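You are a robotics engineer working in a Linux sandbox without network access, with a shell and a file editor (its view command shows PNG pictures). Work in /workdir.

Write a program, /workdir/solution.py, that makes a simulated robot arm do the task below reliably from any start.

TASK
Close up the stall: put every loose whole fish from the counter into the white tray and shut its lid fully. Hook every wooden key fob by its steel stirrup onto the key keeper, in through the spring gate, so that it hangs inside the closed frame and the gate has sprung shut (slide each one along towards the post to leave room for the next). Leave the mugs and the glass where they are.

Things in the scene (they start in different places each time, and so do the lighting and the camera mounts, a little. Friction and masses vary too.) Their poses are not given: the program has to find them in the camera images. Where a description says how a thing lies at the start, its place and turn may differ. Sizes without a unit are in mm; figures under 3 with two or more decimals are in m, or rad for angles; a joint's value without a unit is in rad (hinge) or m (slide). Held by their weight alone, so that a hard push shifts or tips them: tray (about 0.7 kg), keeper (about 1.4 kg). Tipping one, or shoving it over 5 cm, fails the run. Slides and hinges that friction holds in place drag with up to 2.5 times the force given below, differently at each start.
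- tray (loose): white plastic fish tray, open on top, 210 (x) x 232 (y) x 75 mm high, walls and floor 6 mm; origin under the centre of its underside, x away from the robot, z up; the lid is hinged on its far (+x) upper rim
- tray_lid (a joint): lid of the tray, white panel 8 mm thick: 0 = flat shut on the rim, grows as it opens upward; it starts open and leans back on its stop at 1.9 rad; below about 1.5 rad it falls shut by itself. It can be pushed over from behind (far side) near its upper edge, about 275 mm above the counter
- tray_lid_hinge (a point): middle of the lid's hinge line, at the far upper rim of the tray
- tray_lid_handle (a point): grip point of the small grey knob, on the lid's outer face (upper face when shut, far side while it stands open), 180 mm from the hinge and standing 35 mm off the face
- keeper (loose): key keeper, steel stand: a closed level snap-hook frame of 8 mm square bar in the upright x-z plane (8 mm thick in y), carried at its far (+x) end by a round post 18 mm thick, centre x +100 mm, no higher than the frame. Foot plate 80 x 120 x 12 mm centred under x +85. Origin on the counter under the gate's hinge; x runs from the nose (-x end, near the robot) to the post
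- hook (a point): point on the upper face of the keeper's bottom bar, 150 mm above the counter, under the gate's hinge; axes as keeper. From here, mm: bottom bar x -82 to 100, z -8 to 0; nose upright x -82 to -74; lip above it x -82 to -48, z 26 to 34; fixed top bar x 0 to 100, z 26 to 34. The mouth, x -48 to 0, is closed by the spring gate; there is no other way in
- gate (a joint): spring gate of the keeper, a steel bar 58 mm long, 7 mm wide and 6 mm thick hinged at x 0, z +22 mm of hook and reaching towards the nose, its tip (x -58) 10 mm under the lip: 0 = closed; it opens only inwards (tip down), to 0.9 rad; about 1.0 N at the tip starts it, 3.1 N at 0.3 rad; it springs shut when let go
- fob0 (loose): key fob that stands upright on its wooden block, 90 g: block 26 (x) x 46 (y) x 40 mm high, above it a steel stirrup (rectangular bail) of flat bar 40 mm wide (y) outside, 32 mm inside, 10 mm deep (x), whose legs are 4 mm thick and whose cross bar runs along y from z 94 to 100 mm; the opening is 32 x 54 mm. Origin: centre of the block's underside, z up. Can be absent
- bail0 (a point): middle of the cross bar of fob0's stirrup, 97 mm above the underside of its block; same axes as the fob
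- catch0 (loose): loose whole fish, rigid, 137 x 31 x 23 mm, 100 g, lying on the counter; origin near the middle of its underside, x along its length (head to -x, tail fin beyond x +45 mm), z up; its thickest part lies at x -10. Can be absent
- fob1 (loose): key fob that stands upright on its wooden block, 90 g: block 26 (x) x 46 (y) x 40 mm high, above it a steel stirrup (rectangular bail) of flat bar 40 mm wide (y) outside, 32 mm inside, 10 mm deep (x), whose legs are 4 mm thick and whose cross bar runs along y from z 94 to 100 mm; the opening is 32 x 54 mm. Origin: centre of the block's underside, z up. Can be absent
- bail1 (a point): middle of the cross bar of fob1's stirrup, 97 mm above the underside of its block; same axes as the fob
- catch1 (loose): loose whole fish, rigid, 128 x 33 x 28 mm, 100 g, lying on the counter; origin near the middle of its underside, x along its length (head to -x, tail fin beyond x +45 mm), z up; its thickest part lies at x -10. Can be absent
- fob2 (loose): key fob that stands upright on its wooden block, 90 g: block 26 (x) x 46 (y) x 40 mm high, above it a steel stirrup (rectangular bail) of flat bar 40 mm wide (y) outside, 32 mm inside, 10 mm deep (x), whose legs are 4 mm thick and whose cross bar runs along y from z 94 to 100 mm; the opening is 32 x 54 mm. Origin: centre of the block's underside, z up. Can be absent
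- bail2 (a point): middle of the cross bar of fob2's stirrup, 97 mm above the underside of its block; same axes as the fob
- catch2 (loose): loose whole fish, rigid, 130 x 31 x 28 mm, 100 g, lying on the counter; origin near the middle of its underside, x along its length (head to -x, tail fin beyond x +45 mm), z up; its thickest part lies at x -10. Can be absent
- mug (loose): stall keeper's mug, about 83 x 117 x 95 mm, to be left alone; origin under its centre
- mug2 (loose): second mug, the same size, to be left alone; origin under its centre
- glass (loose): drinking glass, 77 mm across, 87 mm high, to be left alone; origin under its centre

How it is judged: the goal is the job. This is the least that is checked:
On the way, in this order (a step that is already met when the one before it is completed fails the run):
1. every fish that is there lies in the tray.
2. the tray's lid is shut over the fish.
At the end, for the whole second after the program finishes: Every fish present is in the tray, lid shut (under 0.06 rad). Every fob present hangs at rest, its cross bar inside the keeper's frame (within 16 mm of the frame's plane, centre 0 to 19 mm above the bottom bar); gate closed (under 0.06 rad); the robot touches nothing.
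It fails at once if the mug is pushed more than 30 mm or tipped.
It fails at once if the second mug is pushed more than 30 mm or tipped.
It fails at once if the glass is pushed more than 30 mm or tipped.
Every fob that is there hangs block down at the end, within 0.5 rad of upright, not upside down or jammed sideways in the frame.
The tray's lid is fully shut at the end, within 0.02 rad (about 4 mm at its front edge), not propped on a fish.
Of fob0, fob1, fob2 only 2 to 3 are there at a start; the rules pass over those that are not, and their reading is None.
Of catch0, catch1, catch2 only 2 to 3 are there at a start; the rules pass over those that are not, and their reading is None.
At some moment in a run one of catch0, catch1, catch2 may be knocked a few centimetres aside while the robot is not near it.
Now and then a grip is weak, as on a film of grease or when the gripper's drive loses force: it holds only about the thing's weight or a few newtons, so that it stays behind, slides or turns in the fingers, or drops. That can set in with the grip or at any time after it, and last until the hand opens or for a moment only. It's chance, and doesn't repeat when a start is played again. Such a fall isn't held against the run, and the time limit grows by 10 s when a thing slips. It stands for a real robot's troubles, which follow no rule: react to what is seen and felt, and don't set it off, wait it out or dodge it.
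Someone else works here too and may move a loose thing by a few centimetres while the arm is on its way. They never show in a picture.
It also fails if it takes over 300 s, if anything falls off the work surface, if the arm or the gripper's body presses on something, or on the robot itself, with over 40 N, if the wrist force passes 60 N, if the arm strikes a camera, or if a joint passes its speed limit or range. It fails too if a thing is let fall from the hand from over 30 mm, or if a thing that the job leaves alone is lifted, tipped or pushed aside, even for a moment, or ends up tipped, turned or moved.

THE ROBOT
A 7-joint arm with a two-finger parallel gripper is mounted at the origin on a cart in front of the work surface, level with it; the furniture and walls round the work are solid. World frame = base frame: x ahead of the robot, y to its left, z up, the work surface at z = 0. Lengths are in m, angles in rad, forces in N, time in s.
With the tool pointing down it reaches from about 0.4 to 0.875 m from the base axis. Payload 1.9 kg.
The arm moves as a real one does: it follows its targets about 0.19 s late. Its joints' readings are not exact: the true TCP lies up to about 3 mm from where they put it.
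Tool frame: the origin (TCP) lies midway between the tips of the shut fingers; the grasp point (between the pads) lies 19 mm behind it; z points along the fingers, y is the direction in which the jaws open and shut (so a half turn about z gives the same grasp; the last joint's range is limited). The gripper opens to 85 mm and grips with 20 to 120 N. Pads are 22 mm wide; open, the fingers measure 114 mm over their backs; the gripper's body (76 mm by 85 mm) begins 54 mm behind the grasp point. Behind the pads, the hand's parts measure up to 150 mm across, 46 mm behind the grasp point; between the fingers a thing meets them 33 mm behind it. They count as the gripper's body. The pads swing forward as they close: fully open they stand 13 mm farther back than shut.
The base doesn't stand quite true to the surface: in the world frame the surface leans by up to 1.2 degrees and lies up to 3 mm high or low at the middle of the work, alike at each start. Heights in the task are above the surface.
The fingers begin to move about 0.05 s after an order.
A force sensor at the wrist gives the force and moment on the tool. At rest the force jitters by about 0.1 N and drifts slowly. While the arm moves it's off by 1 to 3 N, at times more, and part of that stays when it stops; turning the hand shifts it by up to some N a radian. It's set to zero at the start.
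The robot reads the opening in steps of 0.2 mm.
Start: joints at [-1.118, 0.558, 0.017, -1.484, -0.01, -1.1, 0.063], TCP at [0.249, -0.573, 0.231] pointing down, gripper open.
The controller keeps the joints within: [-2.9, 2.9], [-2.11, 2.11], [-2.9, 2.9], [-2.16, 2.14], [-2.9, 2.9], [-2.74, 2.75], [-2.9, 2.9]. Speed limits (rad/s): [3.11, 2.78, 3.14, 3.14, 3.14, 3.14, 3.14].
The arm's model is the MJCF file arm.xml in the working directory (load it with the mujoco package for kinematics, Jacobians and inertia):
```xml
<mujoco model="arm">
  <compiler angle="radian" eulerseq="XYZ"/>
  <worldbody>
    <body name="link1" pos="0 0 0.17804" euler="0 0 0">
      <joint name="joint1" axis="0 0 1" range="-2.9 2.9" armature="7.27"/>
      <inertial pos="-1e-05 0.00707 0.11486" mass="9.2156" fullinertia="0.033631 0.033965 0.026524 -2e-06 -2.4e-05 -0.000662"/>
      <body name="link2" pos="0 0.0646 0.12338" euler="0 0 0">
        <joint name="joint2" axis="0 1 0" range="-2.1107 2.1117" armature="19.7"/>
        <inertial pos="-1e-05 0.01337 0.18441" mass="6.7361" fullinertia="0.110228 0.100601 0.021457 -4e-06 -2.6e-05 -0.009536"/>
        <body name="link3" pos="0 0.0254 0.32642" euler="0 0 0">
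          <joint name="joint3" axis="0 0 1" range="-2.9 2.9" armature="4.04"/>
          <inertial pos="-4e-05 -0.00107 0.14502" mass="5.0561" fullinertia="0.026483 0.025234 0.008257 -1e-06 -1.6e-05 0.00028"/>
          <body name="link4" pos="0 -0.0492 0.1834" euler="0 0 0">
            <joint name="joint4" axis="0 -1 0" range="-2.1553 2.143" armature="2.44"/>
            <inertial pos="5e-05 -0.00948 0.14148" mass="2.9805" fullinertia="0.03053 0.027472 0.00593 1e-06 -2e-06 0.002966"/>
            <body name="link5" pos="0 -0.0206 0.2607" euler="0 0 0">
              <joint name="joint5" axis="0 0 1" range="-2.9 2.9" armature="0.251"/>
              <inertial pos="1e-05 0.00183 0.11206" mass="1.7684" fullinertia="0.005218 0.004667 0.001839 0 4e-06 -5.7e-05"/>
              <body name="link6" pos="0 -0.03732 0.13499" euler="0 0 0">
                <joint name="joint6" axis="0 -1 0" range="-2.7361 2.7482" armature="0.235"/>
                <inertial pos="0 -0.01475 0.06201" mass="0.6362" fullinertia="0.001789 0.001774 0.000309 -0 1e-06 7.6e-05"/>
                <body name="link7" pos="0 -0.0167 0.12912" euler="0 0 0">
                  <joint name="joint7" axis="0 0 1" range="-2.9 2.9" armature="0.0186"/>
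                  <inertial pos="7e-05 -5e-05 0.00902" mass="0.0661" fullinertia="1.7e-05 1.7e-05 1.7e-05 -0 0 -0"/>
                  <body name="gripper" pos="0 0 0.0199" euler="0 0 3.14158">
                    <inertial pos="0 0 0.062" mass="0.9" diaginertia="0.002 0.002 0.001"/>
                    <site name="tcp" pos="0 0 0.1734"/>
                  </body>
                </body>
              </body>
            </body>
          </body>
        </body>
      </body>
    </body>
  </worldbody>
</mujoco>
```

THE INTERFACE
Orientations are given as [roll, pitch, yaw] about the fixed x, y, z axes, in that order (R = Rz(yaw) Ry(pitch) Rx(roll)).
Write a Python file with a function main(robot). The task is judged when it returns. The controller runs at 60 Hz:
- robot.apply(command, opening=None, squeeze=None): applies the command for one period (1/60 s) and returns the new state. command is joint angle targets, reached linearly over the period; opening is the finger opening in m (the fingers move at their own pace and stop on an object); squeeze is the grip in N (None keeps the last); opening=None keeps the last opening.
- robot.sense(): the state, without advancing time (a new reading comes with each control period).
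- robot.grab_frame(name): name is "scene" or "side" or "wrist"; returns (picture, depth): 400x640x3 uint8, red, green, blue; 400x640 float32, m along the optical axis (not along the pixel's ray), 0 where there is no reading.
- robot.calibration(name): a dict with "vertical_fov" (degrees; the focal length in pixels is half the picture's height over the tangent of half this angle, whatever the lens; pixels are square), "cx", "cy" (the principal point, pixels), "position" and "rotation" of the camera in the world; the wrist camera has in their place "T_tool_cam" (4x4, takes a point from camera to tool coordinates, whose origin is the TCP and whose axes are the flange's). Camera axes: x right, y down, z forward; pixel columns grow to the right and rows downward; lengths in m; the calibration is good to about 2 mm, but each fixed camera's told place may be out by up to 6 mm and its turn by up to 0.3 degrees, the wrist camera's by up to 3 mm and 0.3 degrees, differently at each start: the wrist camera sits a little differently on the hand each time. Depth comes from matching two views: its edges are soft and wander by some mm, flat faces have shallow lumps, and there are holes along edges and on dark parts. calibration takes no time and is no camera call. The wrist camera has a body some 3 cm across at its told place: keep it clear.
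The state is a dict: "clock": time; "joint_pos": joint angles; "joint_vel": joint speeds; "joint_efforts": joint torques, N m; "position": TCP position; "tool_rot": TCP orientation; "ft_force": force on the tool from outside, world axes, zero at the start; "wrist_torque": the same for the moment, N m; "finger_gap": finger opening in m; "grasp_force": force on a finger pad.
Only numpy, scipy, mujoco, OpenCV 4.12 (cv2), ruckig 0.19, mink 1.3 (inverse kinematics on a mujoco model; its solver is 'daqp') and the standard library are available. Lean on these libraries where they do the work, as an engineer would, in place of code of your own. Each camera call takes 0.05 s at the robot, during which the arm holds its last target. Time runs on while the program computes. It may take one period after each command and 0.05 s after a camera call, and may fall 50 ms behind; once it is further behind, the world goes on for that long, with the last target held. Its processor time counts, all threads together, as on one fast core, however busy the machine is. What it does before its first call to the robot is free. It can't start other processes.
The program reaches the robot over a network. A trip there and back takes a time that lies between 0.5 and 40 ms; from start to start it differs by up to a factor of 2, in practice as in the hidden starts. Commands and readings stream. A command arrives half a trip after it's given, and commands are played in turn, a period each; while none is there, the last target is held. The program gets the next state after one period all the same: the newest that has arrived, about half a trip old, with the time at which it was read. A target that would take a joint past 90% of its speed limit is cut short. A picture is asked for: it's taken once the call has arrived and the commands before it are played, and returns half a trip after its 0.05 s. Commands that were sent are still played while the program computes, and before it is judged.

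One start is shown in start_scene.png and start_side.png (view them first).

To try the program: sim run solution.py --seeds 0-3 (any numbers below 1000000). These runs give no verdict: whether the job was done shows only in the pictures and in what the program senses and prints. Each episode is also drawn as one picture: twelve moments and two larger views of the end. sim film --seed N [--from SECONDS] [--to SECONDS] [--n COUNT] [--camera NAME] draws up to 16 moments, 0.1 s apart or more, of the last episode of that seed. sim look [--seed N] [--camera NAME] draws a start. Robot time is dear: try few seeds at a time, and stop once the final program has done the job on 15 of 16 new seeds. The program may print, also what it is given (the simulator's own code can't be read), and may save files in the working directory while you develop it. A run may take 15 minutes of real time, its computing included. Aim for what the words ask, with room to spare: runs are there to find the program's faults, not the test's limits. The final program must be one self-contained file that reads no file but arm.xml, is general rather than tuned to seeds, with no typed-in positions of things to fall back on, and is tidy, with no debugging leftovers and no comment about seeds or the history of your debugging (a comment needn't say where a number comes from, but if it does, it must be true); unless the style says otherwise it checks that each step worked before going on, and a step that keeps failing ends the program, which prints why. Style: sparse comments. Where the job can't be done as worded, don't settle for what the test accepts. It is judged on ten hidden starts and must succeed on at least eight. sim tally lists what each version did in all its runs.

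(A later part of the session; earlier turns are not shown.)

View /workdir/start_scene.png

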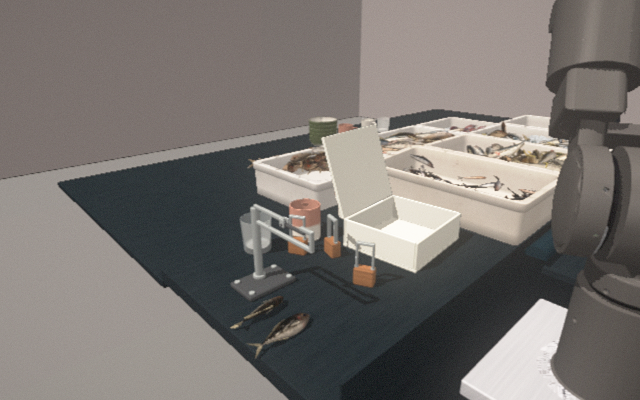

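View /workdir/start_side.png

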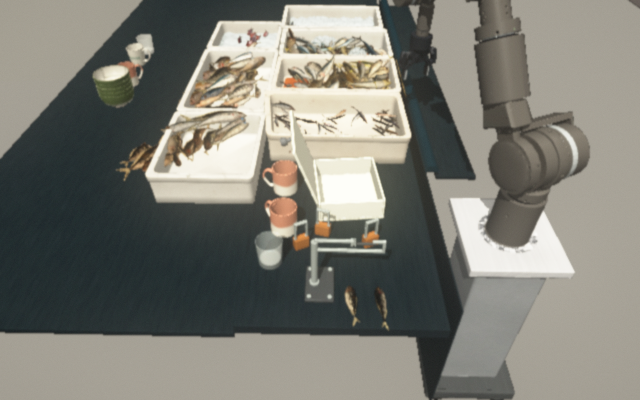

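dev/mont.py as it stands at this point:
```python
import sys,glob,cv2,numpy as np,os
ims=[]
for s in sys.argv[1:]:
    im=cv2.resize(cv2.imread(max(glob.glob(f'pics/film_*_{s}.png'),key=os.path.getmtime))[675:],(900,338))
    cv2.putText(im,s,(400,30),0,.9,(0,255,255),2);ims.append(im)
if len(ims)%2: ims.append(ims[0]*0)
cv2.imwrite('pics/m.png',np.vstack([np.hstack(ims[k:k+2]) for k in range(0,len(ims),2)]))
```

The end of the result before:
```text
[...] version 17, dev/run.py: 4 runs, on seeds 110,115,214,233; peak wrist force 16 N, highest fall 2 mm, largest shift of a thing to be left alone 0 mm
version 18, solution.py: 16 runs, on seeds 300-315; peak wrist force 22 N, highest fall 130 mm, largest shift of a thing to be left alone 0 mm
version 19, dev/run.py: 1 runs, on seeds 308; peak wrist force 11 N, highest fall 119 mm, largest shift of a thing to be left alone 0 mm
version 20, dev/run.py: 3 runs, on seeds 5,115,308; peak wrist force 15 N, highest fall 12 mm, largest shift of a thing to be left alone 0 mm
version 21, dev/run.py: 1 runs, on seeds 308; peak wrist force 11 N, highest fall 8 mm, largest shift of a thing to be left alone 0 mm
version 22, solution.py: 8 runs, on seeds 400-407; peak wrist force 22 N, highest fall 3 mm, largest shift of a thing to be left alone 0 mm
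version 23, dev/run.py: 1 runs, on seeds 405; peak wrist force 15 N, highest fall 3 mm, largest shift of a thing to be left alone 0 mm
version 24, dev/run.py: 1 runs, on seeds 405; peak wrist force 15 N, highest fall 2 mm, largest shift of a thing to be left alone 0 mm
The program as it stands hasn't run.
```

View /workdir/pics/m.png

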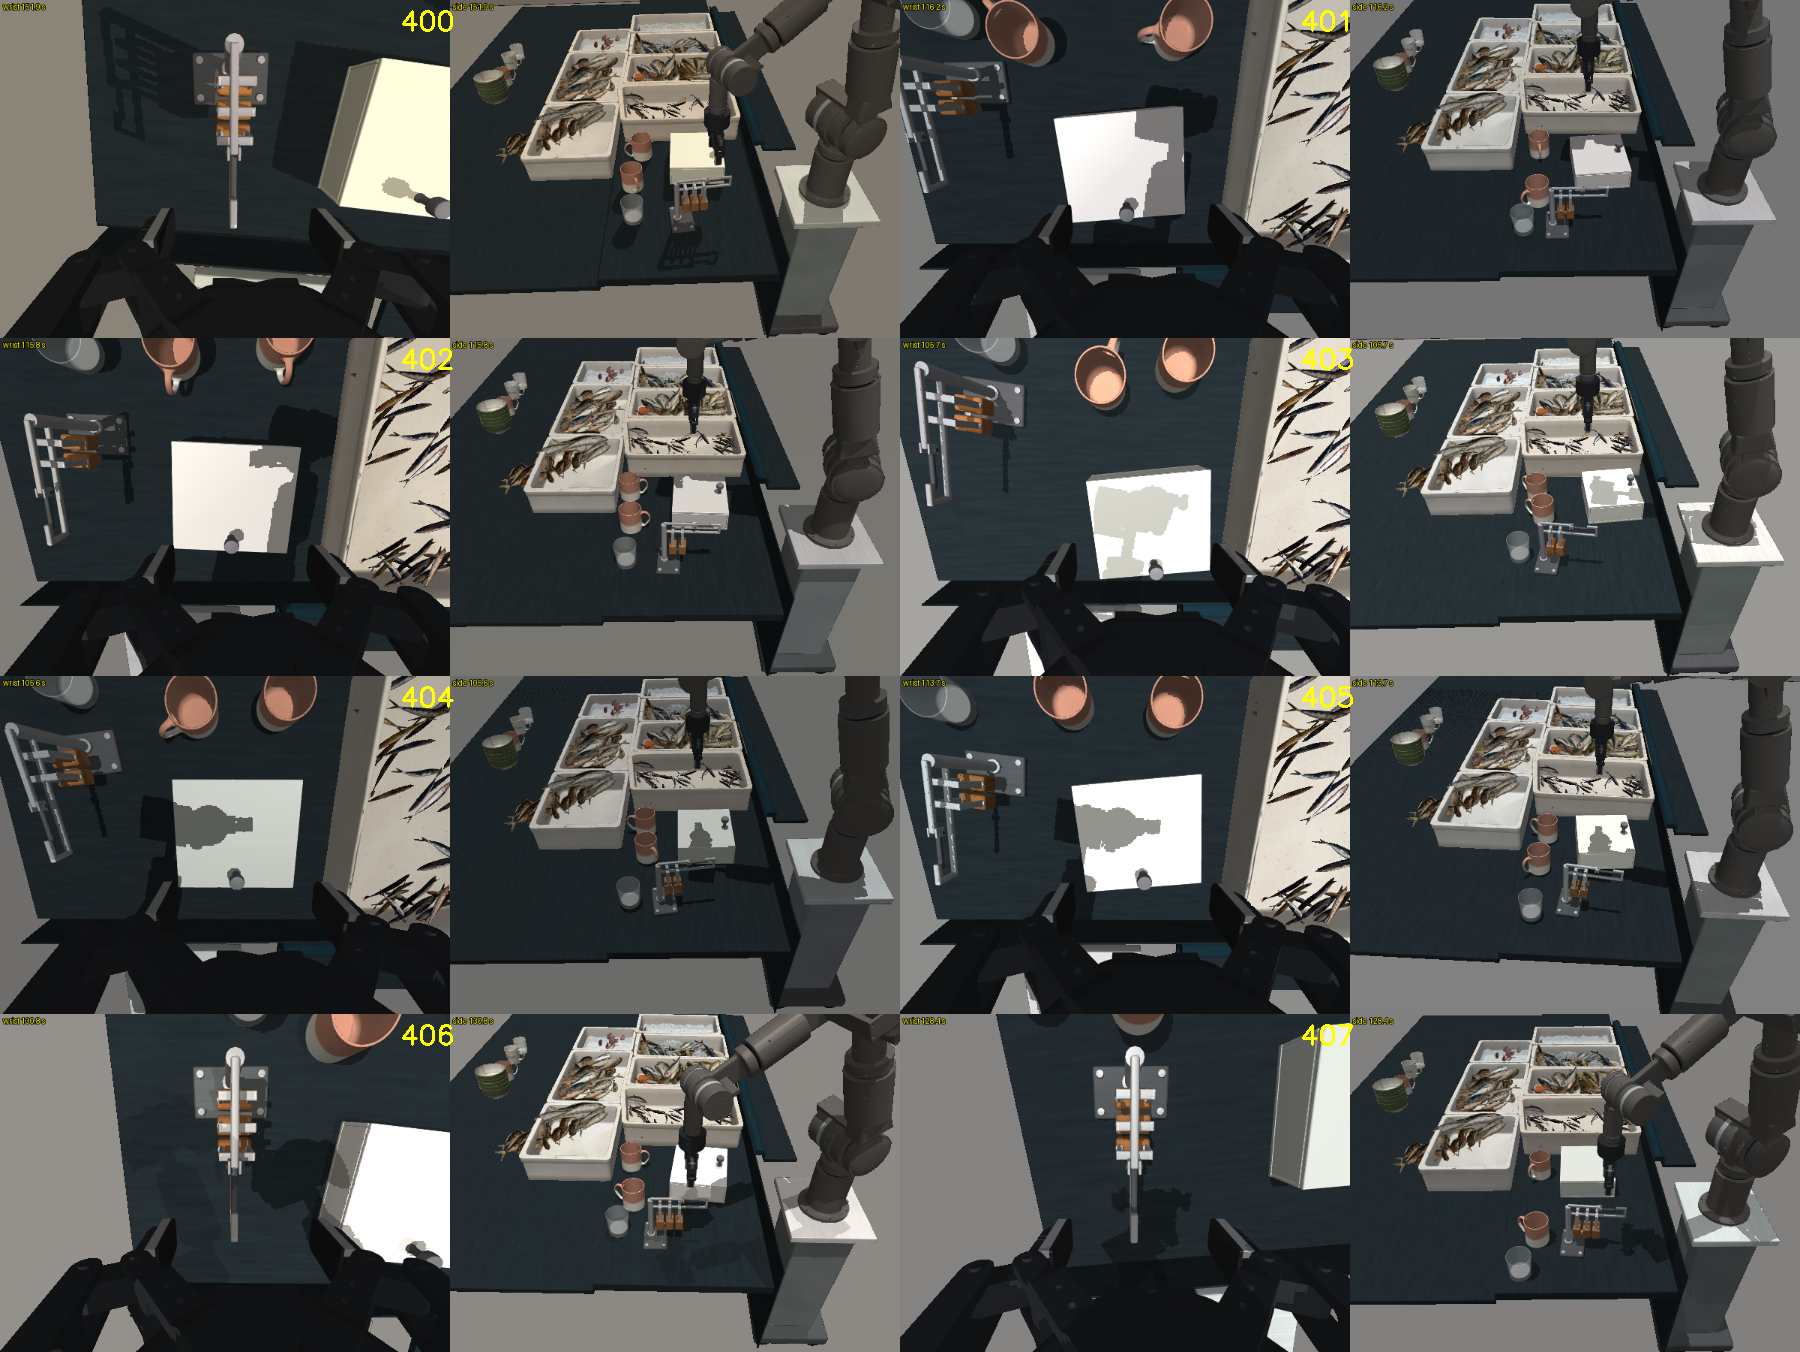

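```bash
cd /workdir && awk 'length>120' solution.py; sim run solution.py --seeds 500-507 2>&1 | grep -v drawn; python3 dev/mont.py $(seq 500 507)
```

View /workdir/pics/m.png

```text
seed 500: ran (100.29 s, 1.86 s of it while the program computed)
  peaks (forces smoothed over 0.04 s; joint_speed as a share of its limit): {'wrist_N': 14.32, 'joint_speed': 0.52}; upsets: ['catch0 was moved 22 mm at 7.9 s']
  printed:
    found 2 fish and 2 fobs
    done: 2 fish in the tray, lid shut, 2 fobs on the keeper
seed 501: ran (116.96 s, 2.29 s of it while the program computed)
  peaks (forces smoothed over 0.04 s; joint_speed as a share of its limit): {'wrist_N': 14.49, 'joint_speed': 0.52}; upsets: ['catch2 knocked at 19.6 s']
  printed:
    found 3 fish and 2 fobs
    done: 3 fish in the tray, lid shut, 2 fobs on the keeper
seed 502: ran (113.19 s, 2.24 s of it while the program computed)
  peaks (forces smoothed over 0.04 s; joint_speed as a share of its limit): {'wrist_N': 14.71, 'joint_speed': 0.51}; upsets: ['catch0 was moved 20 mm at 8.2 s', 'catch0 knocked at 53.7 s']
  printed:
    found 2 fish and 2 fobs
    79 s, hooking the fobs: the grip went weak
    done: 2 fish in the tray, lid shut, 2 fobs on the keeper
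seed 503: ran (99.48 s, 2.39 s of it while the program computed)
  peaks (forces smoothed over 0.04 s; joint_speed as a share of its limit): {'wrist_N': 15.07, 'joint_speed': 0.48}; upsets: ['catch1 knocked at 53.8 s']
  printed:
    found 2 fish and 2 fobs
    done: 2 fish in the tray, lid shut, 2 fobs on the keeper
seed 504: ran (129.84 s, 2.78 s of it while the program computed)
  peaks (forces smoothed over 0.04 s; joint_speed as a share of its limit): {'wrist_N': 14.59, 'joint_speed': 0.51}; upsets: ['catch0 knocked at 51.5 s']
  printed:
    found 3 fish and 3 fobs
    done: 3 fish in the tray, lid shut, 3 fobs on the keeper
seed 505: ran (117.91 s, 2.75 s of it while the program computed)
  peaks (forces smoothed over 0.04 s; joint_speed as a share of its limit): {'wrist_N': 18.68, 'joint_speed': 0.53}; upsets: ['catch2 knocked at 34.9 s']
  printed:
    found 3 fish and 2 fobs
    done: 3 fish in the tray, lid shut, 2 fobs on the keeper
seed 506: ran (128.99 s, 2.92 s of it while the program computed)
  peaks (forces smoothed over 0.04 s; joint_speed as a share of its limit): {'wrist_N': 15.31, 'joint_speed': 0.61}; upsets: ['catch0 was moved 34 mm at 8.3 s', 'catch2 knocked at 34.3 s']
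  printed:
    found 3 fish and 2 fobs
    94 s, hooking the fobs: the grip went weak
    done: 3 fish in the tray, lid shut, 2 fobs on the keeper
seed 507: ran (137.52 s, 2.58 s of it while the program computed)
  peaks (forces smoothed over 0.04 s; joint_speed as a share of its limit): {'wrist_N': 17.51, 'joint_speed': 0.51}; upsets: ['catch2 knocked at 14.9 s']
  printed:
    found 2 fish and 3 fobs
    done: 2 fish in the tray, lid shut, 3 fobs on the keeper
8 run
```

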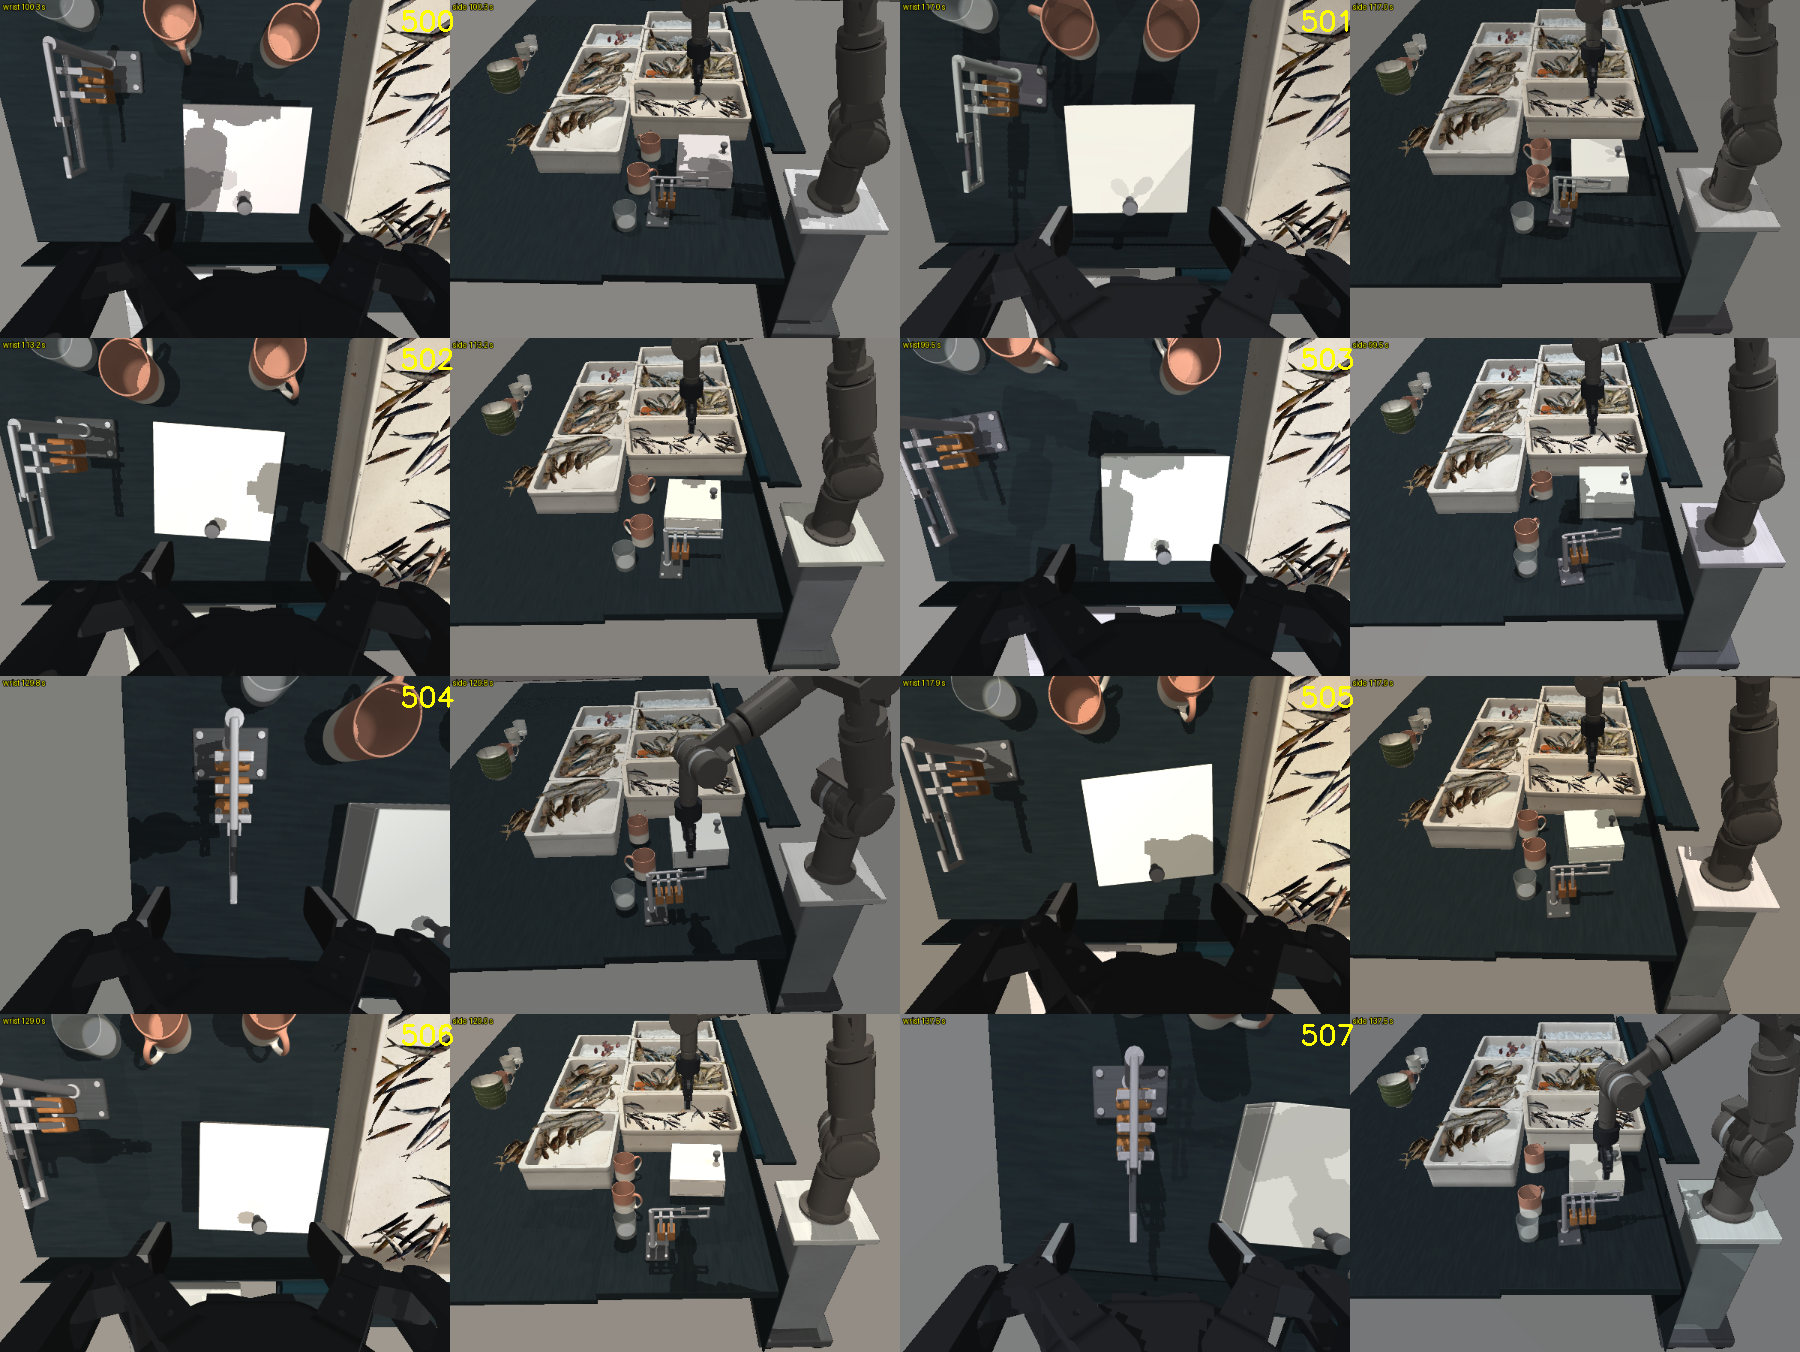

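```bash
cd /workdir && sim run solution.py --seeds 508-515 2>&1 | grep -v drawn; python3 dev/mont.py $(seq 508 515); sim tally solution.py | tail -8
```

View /workdir/pics/m.png

```text
seed 508: ran (117.13 s, 2.62 s of it while the program computed)
  peaks (forces smoothed over 0.04 s; joint_speed as a share of its limit): {'wrist_N': 14.62, 'joint_speed': 0.61}; upsets: ['catch0 was moved 34 mm at 10.1 s']
  printed:
    found 2 fish and 2 fobs
    81 s, hooking the fobs: the grip went weak
    done: 2 fish in the tray, lid shut, 2 fobs on the keeper
seed 509: ran (117.09 s, 2.61 s of it while the program computed)
  peaks (forces smoothed over 0.04 s; joint_speed as a share of its limit): {'wrist_N': 15.29, 'joint_speed': 0.58}; upsets: ['catch0 knocked at 19.5 s']
  printed:
    found 2 fish and 3 fobs
    done: 2 fish in the tray, lid shut, 3 fobs on the keeper
seed 510: ran (166.31 s, 3.13 s of it while the program computed)
  peaks (forces smoothed over 0.04 s; joint_speed as a share of its limit): {'wrist_N': 36.01, 'joint_speed': 0.53}; upsets: ['catch2 knocked at 48.0 s']
  printed:
    found 3 fish and 3 fobs
    138 s, hooking the fobs: the grip went weak
    done: 3 fish in the tray, lid shut, 3 fobs on the keeper
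seed 511: ran (144.17 s, 3.58 s of it while the program computed)
  peaks (forces smoothed over 0.04 s; joint_speed as a share of its limit): {'wrist_N': 23.02, 'joint_speed': 0.51}
  printed:
    found 3 fish and 3 fobs
    95 s, hooking the fobs: the grip went weak
    done: 3 fish in the tray, lid shut, 3 fobs on the keeper
seed 512: ran (113.66 s, 2.27 s of it while the program computed)
  peaks (forces smoothed over 0.04 s; joint_speed as a share of its limit): {'wrist_N': 16.19, 'joint_speed': 0.56}; upsets: ['catch1 knocked at 51.8 s']
  printed:
    found 2 fish and 2 fobs
    59 s, hooking the fobs: the grip went weak
    done: 2 fish in the tray, lid shut, 2 fobs on the keeper
seed 513: ran (151.67 s, 3.06 s of it while the program computed)
  peaks (forces smoothed over 0.04 s; joint_speed as a share of its limit): {'wrist_N': 15.03, 'joint_speed': 0.52}; upsets: ['catch0 was moved 31 mm at 8.3 s']
  printed:
    found 3 fish and 3 fobs
    done: 3 fish in the tray, lid shut, 3 fobs on the keeper
seed 514: ran (99.42 s, 1.86 s of it while the program computed)
  peaks (forces smoothed over 0.04 s; joint_speed as a share of its limit): {'wrist_N': 14.74, 'joint_speed': 0.47}
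  printed:
    found 2 fish and 2 fobs
    done: 2 fish in the tray, lid shut, 2 fobs on the keeper
seed 515: ran (114.14 s, 2.33 s of it while the program computed)
  peaks (forces smoothed over 0.04 s; joint_speed as a share of its limit): {'wrist_N': 13.29, 'joint_speed': 0.49}; upsets: ['catch1 knocked at 39.2 s']
  printed:
    found 3 fish and 2 fobs
    done: 3 fish in the tray, lid shut, 2 fobs on the keeper
8 run
version 18, solution.py: 16 runs, on seeds 300-315; peak wrist force 22 N, highest fall 130 mm, largest shift of a thing to be left alone 0 mm
version 19, dev/run.py: 1 runs, on seeds 308; peak wrist force 11 N, highest fall 119 mm, largest shift of a thing to be left alone 0 mm
version 20, dev/run.py: 3 runs, on seeds 5,115,308; peak wrist force 15 N, highest fall 12 mm, largest shift of a thing to be left alone 0 mm
version 21, dev/run.py: 1 runs, on seeds 308; peak wrist force 11 N, highest fall 8 mm, largest shift of a thing to be left alone 0 mm
version 22, solution.py: 8 runs, on seeds 400-407; peak wrist force 22 N, highest fall 3 mm, largest shift of a thing to be left alone 0 mm
version 23, dev/run.py: 1 runs, on seeds 405; peak wrist force 15 N, highest fall 3 mm, largest shift of a thing to be left alone 0 mm
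version 24, dev/run.py: 1 runs, on seeds 405; peak wrist force 15 N, highest fall 2 mm, largest shift of a thing to be left alone 0 mm
version 25, solution.py as it stands: 16 runs, on seeds 500-515; peak wrist force 36 N, highest fall 11 mm, largest shift of a thing to be left alone 0 mm
```

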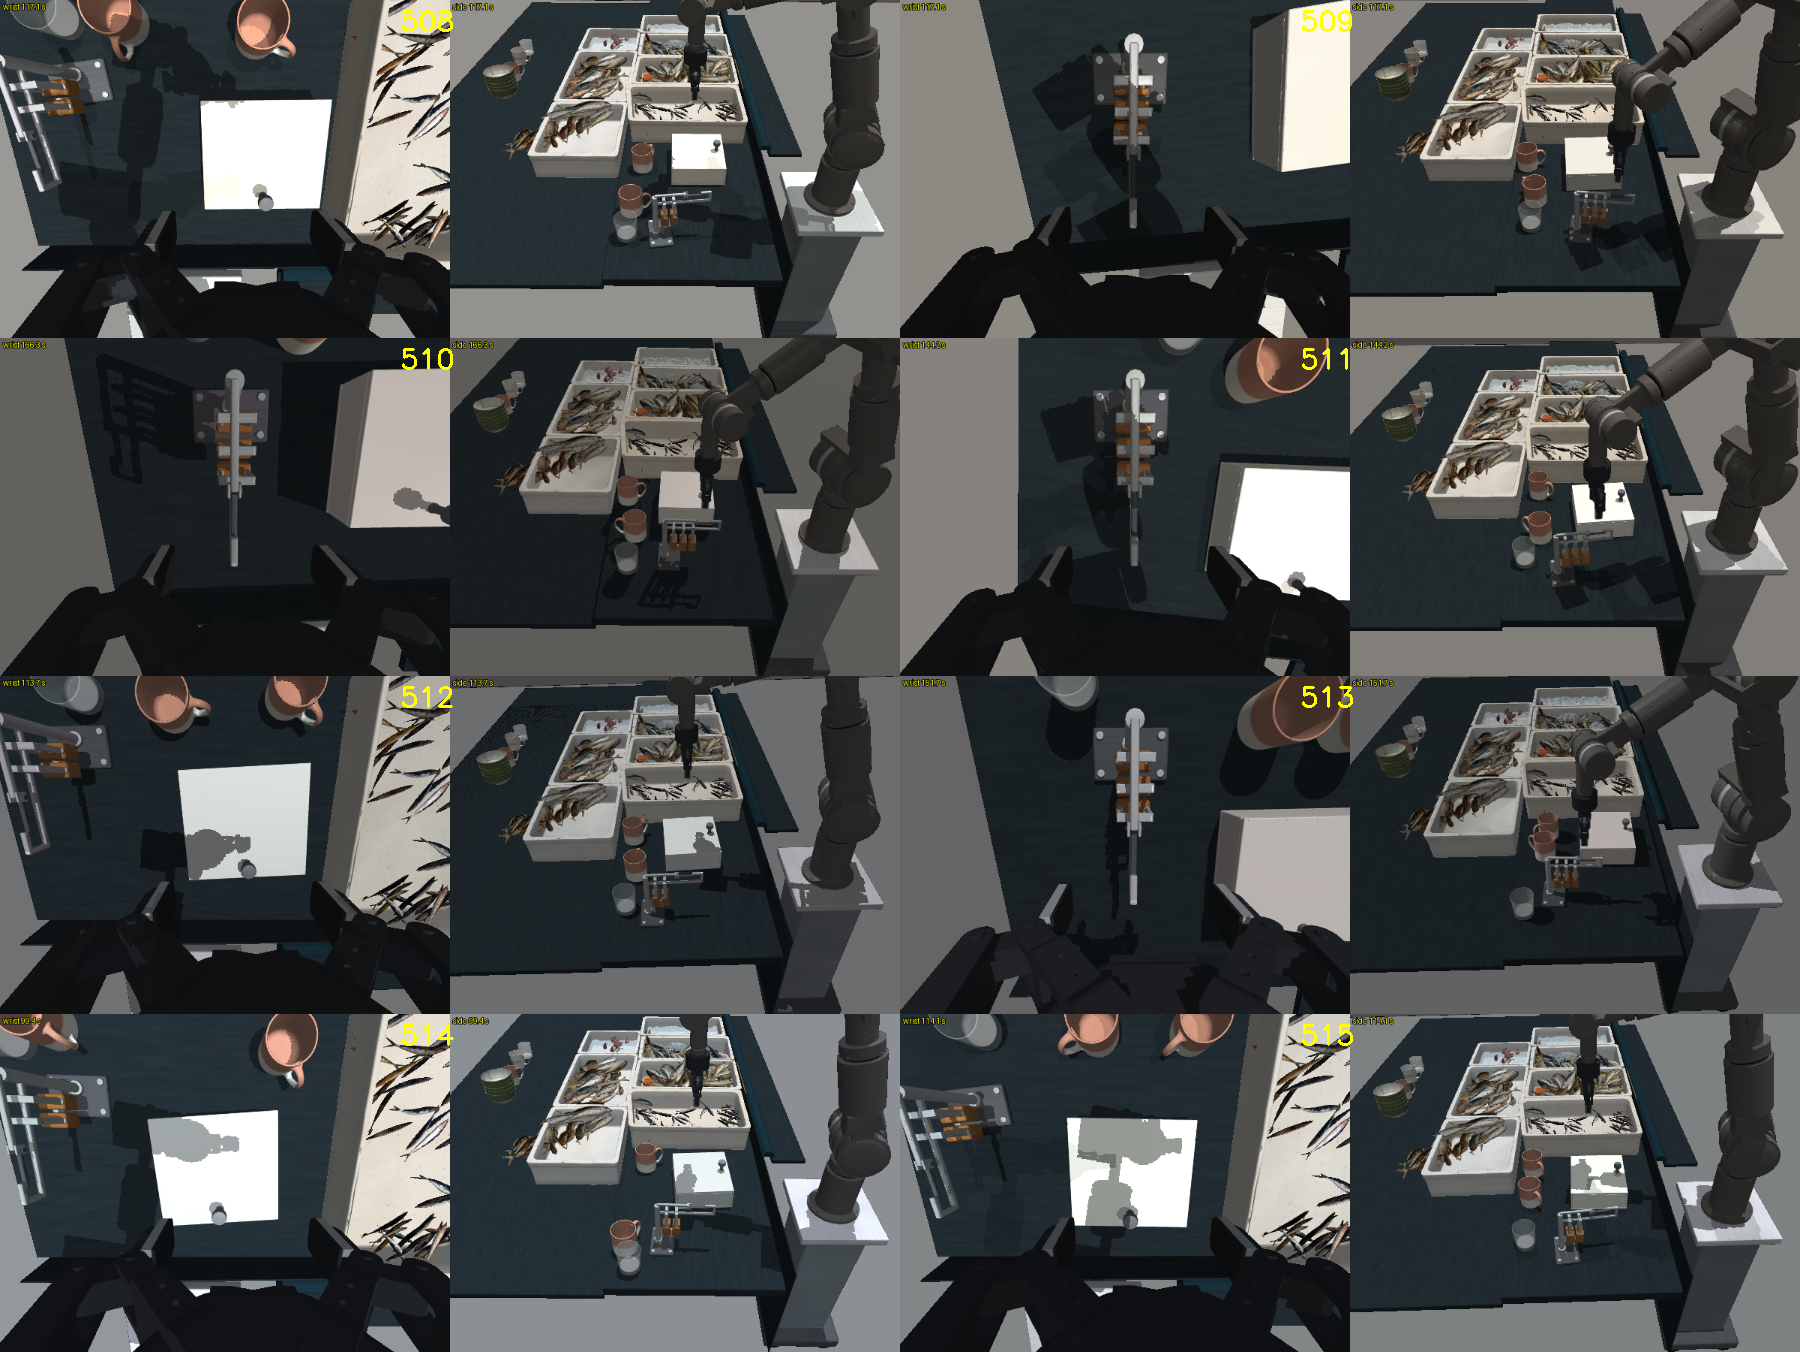

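```bash
cd /workdir && sim film --seed 510 --from 135 --to 143 --n 16 --camera scene; grep -n -i -E 'seed|debug|TODO' solution.py; python3 -m py_compile solution.py && echo ok
```

```text
picture: /workdir/pics/part_9_510.png
ok
```

View /workdir/pics/part_9_510.png

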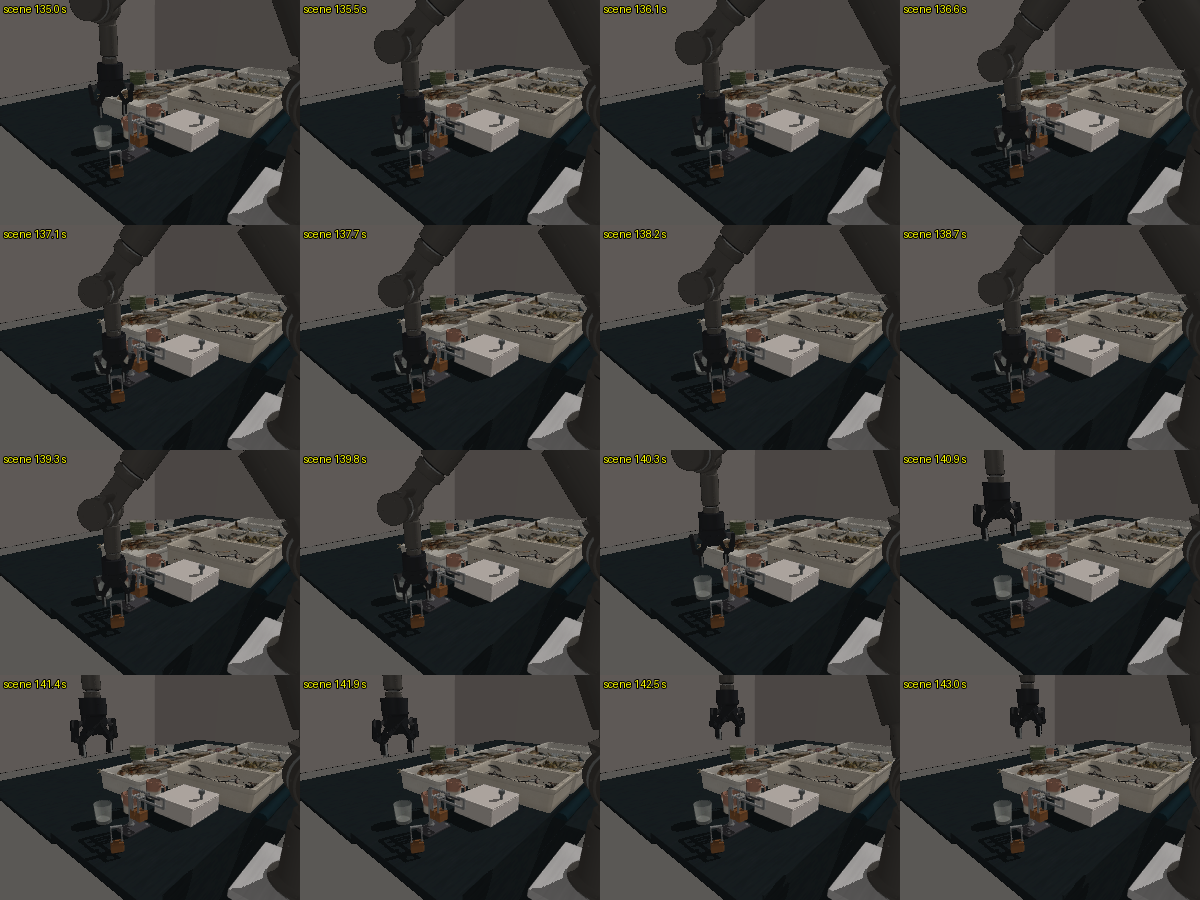

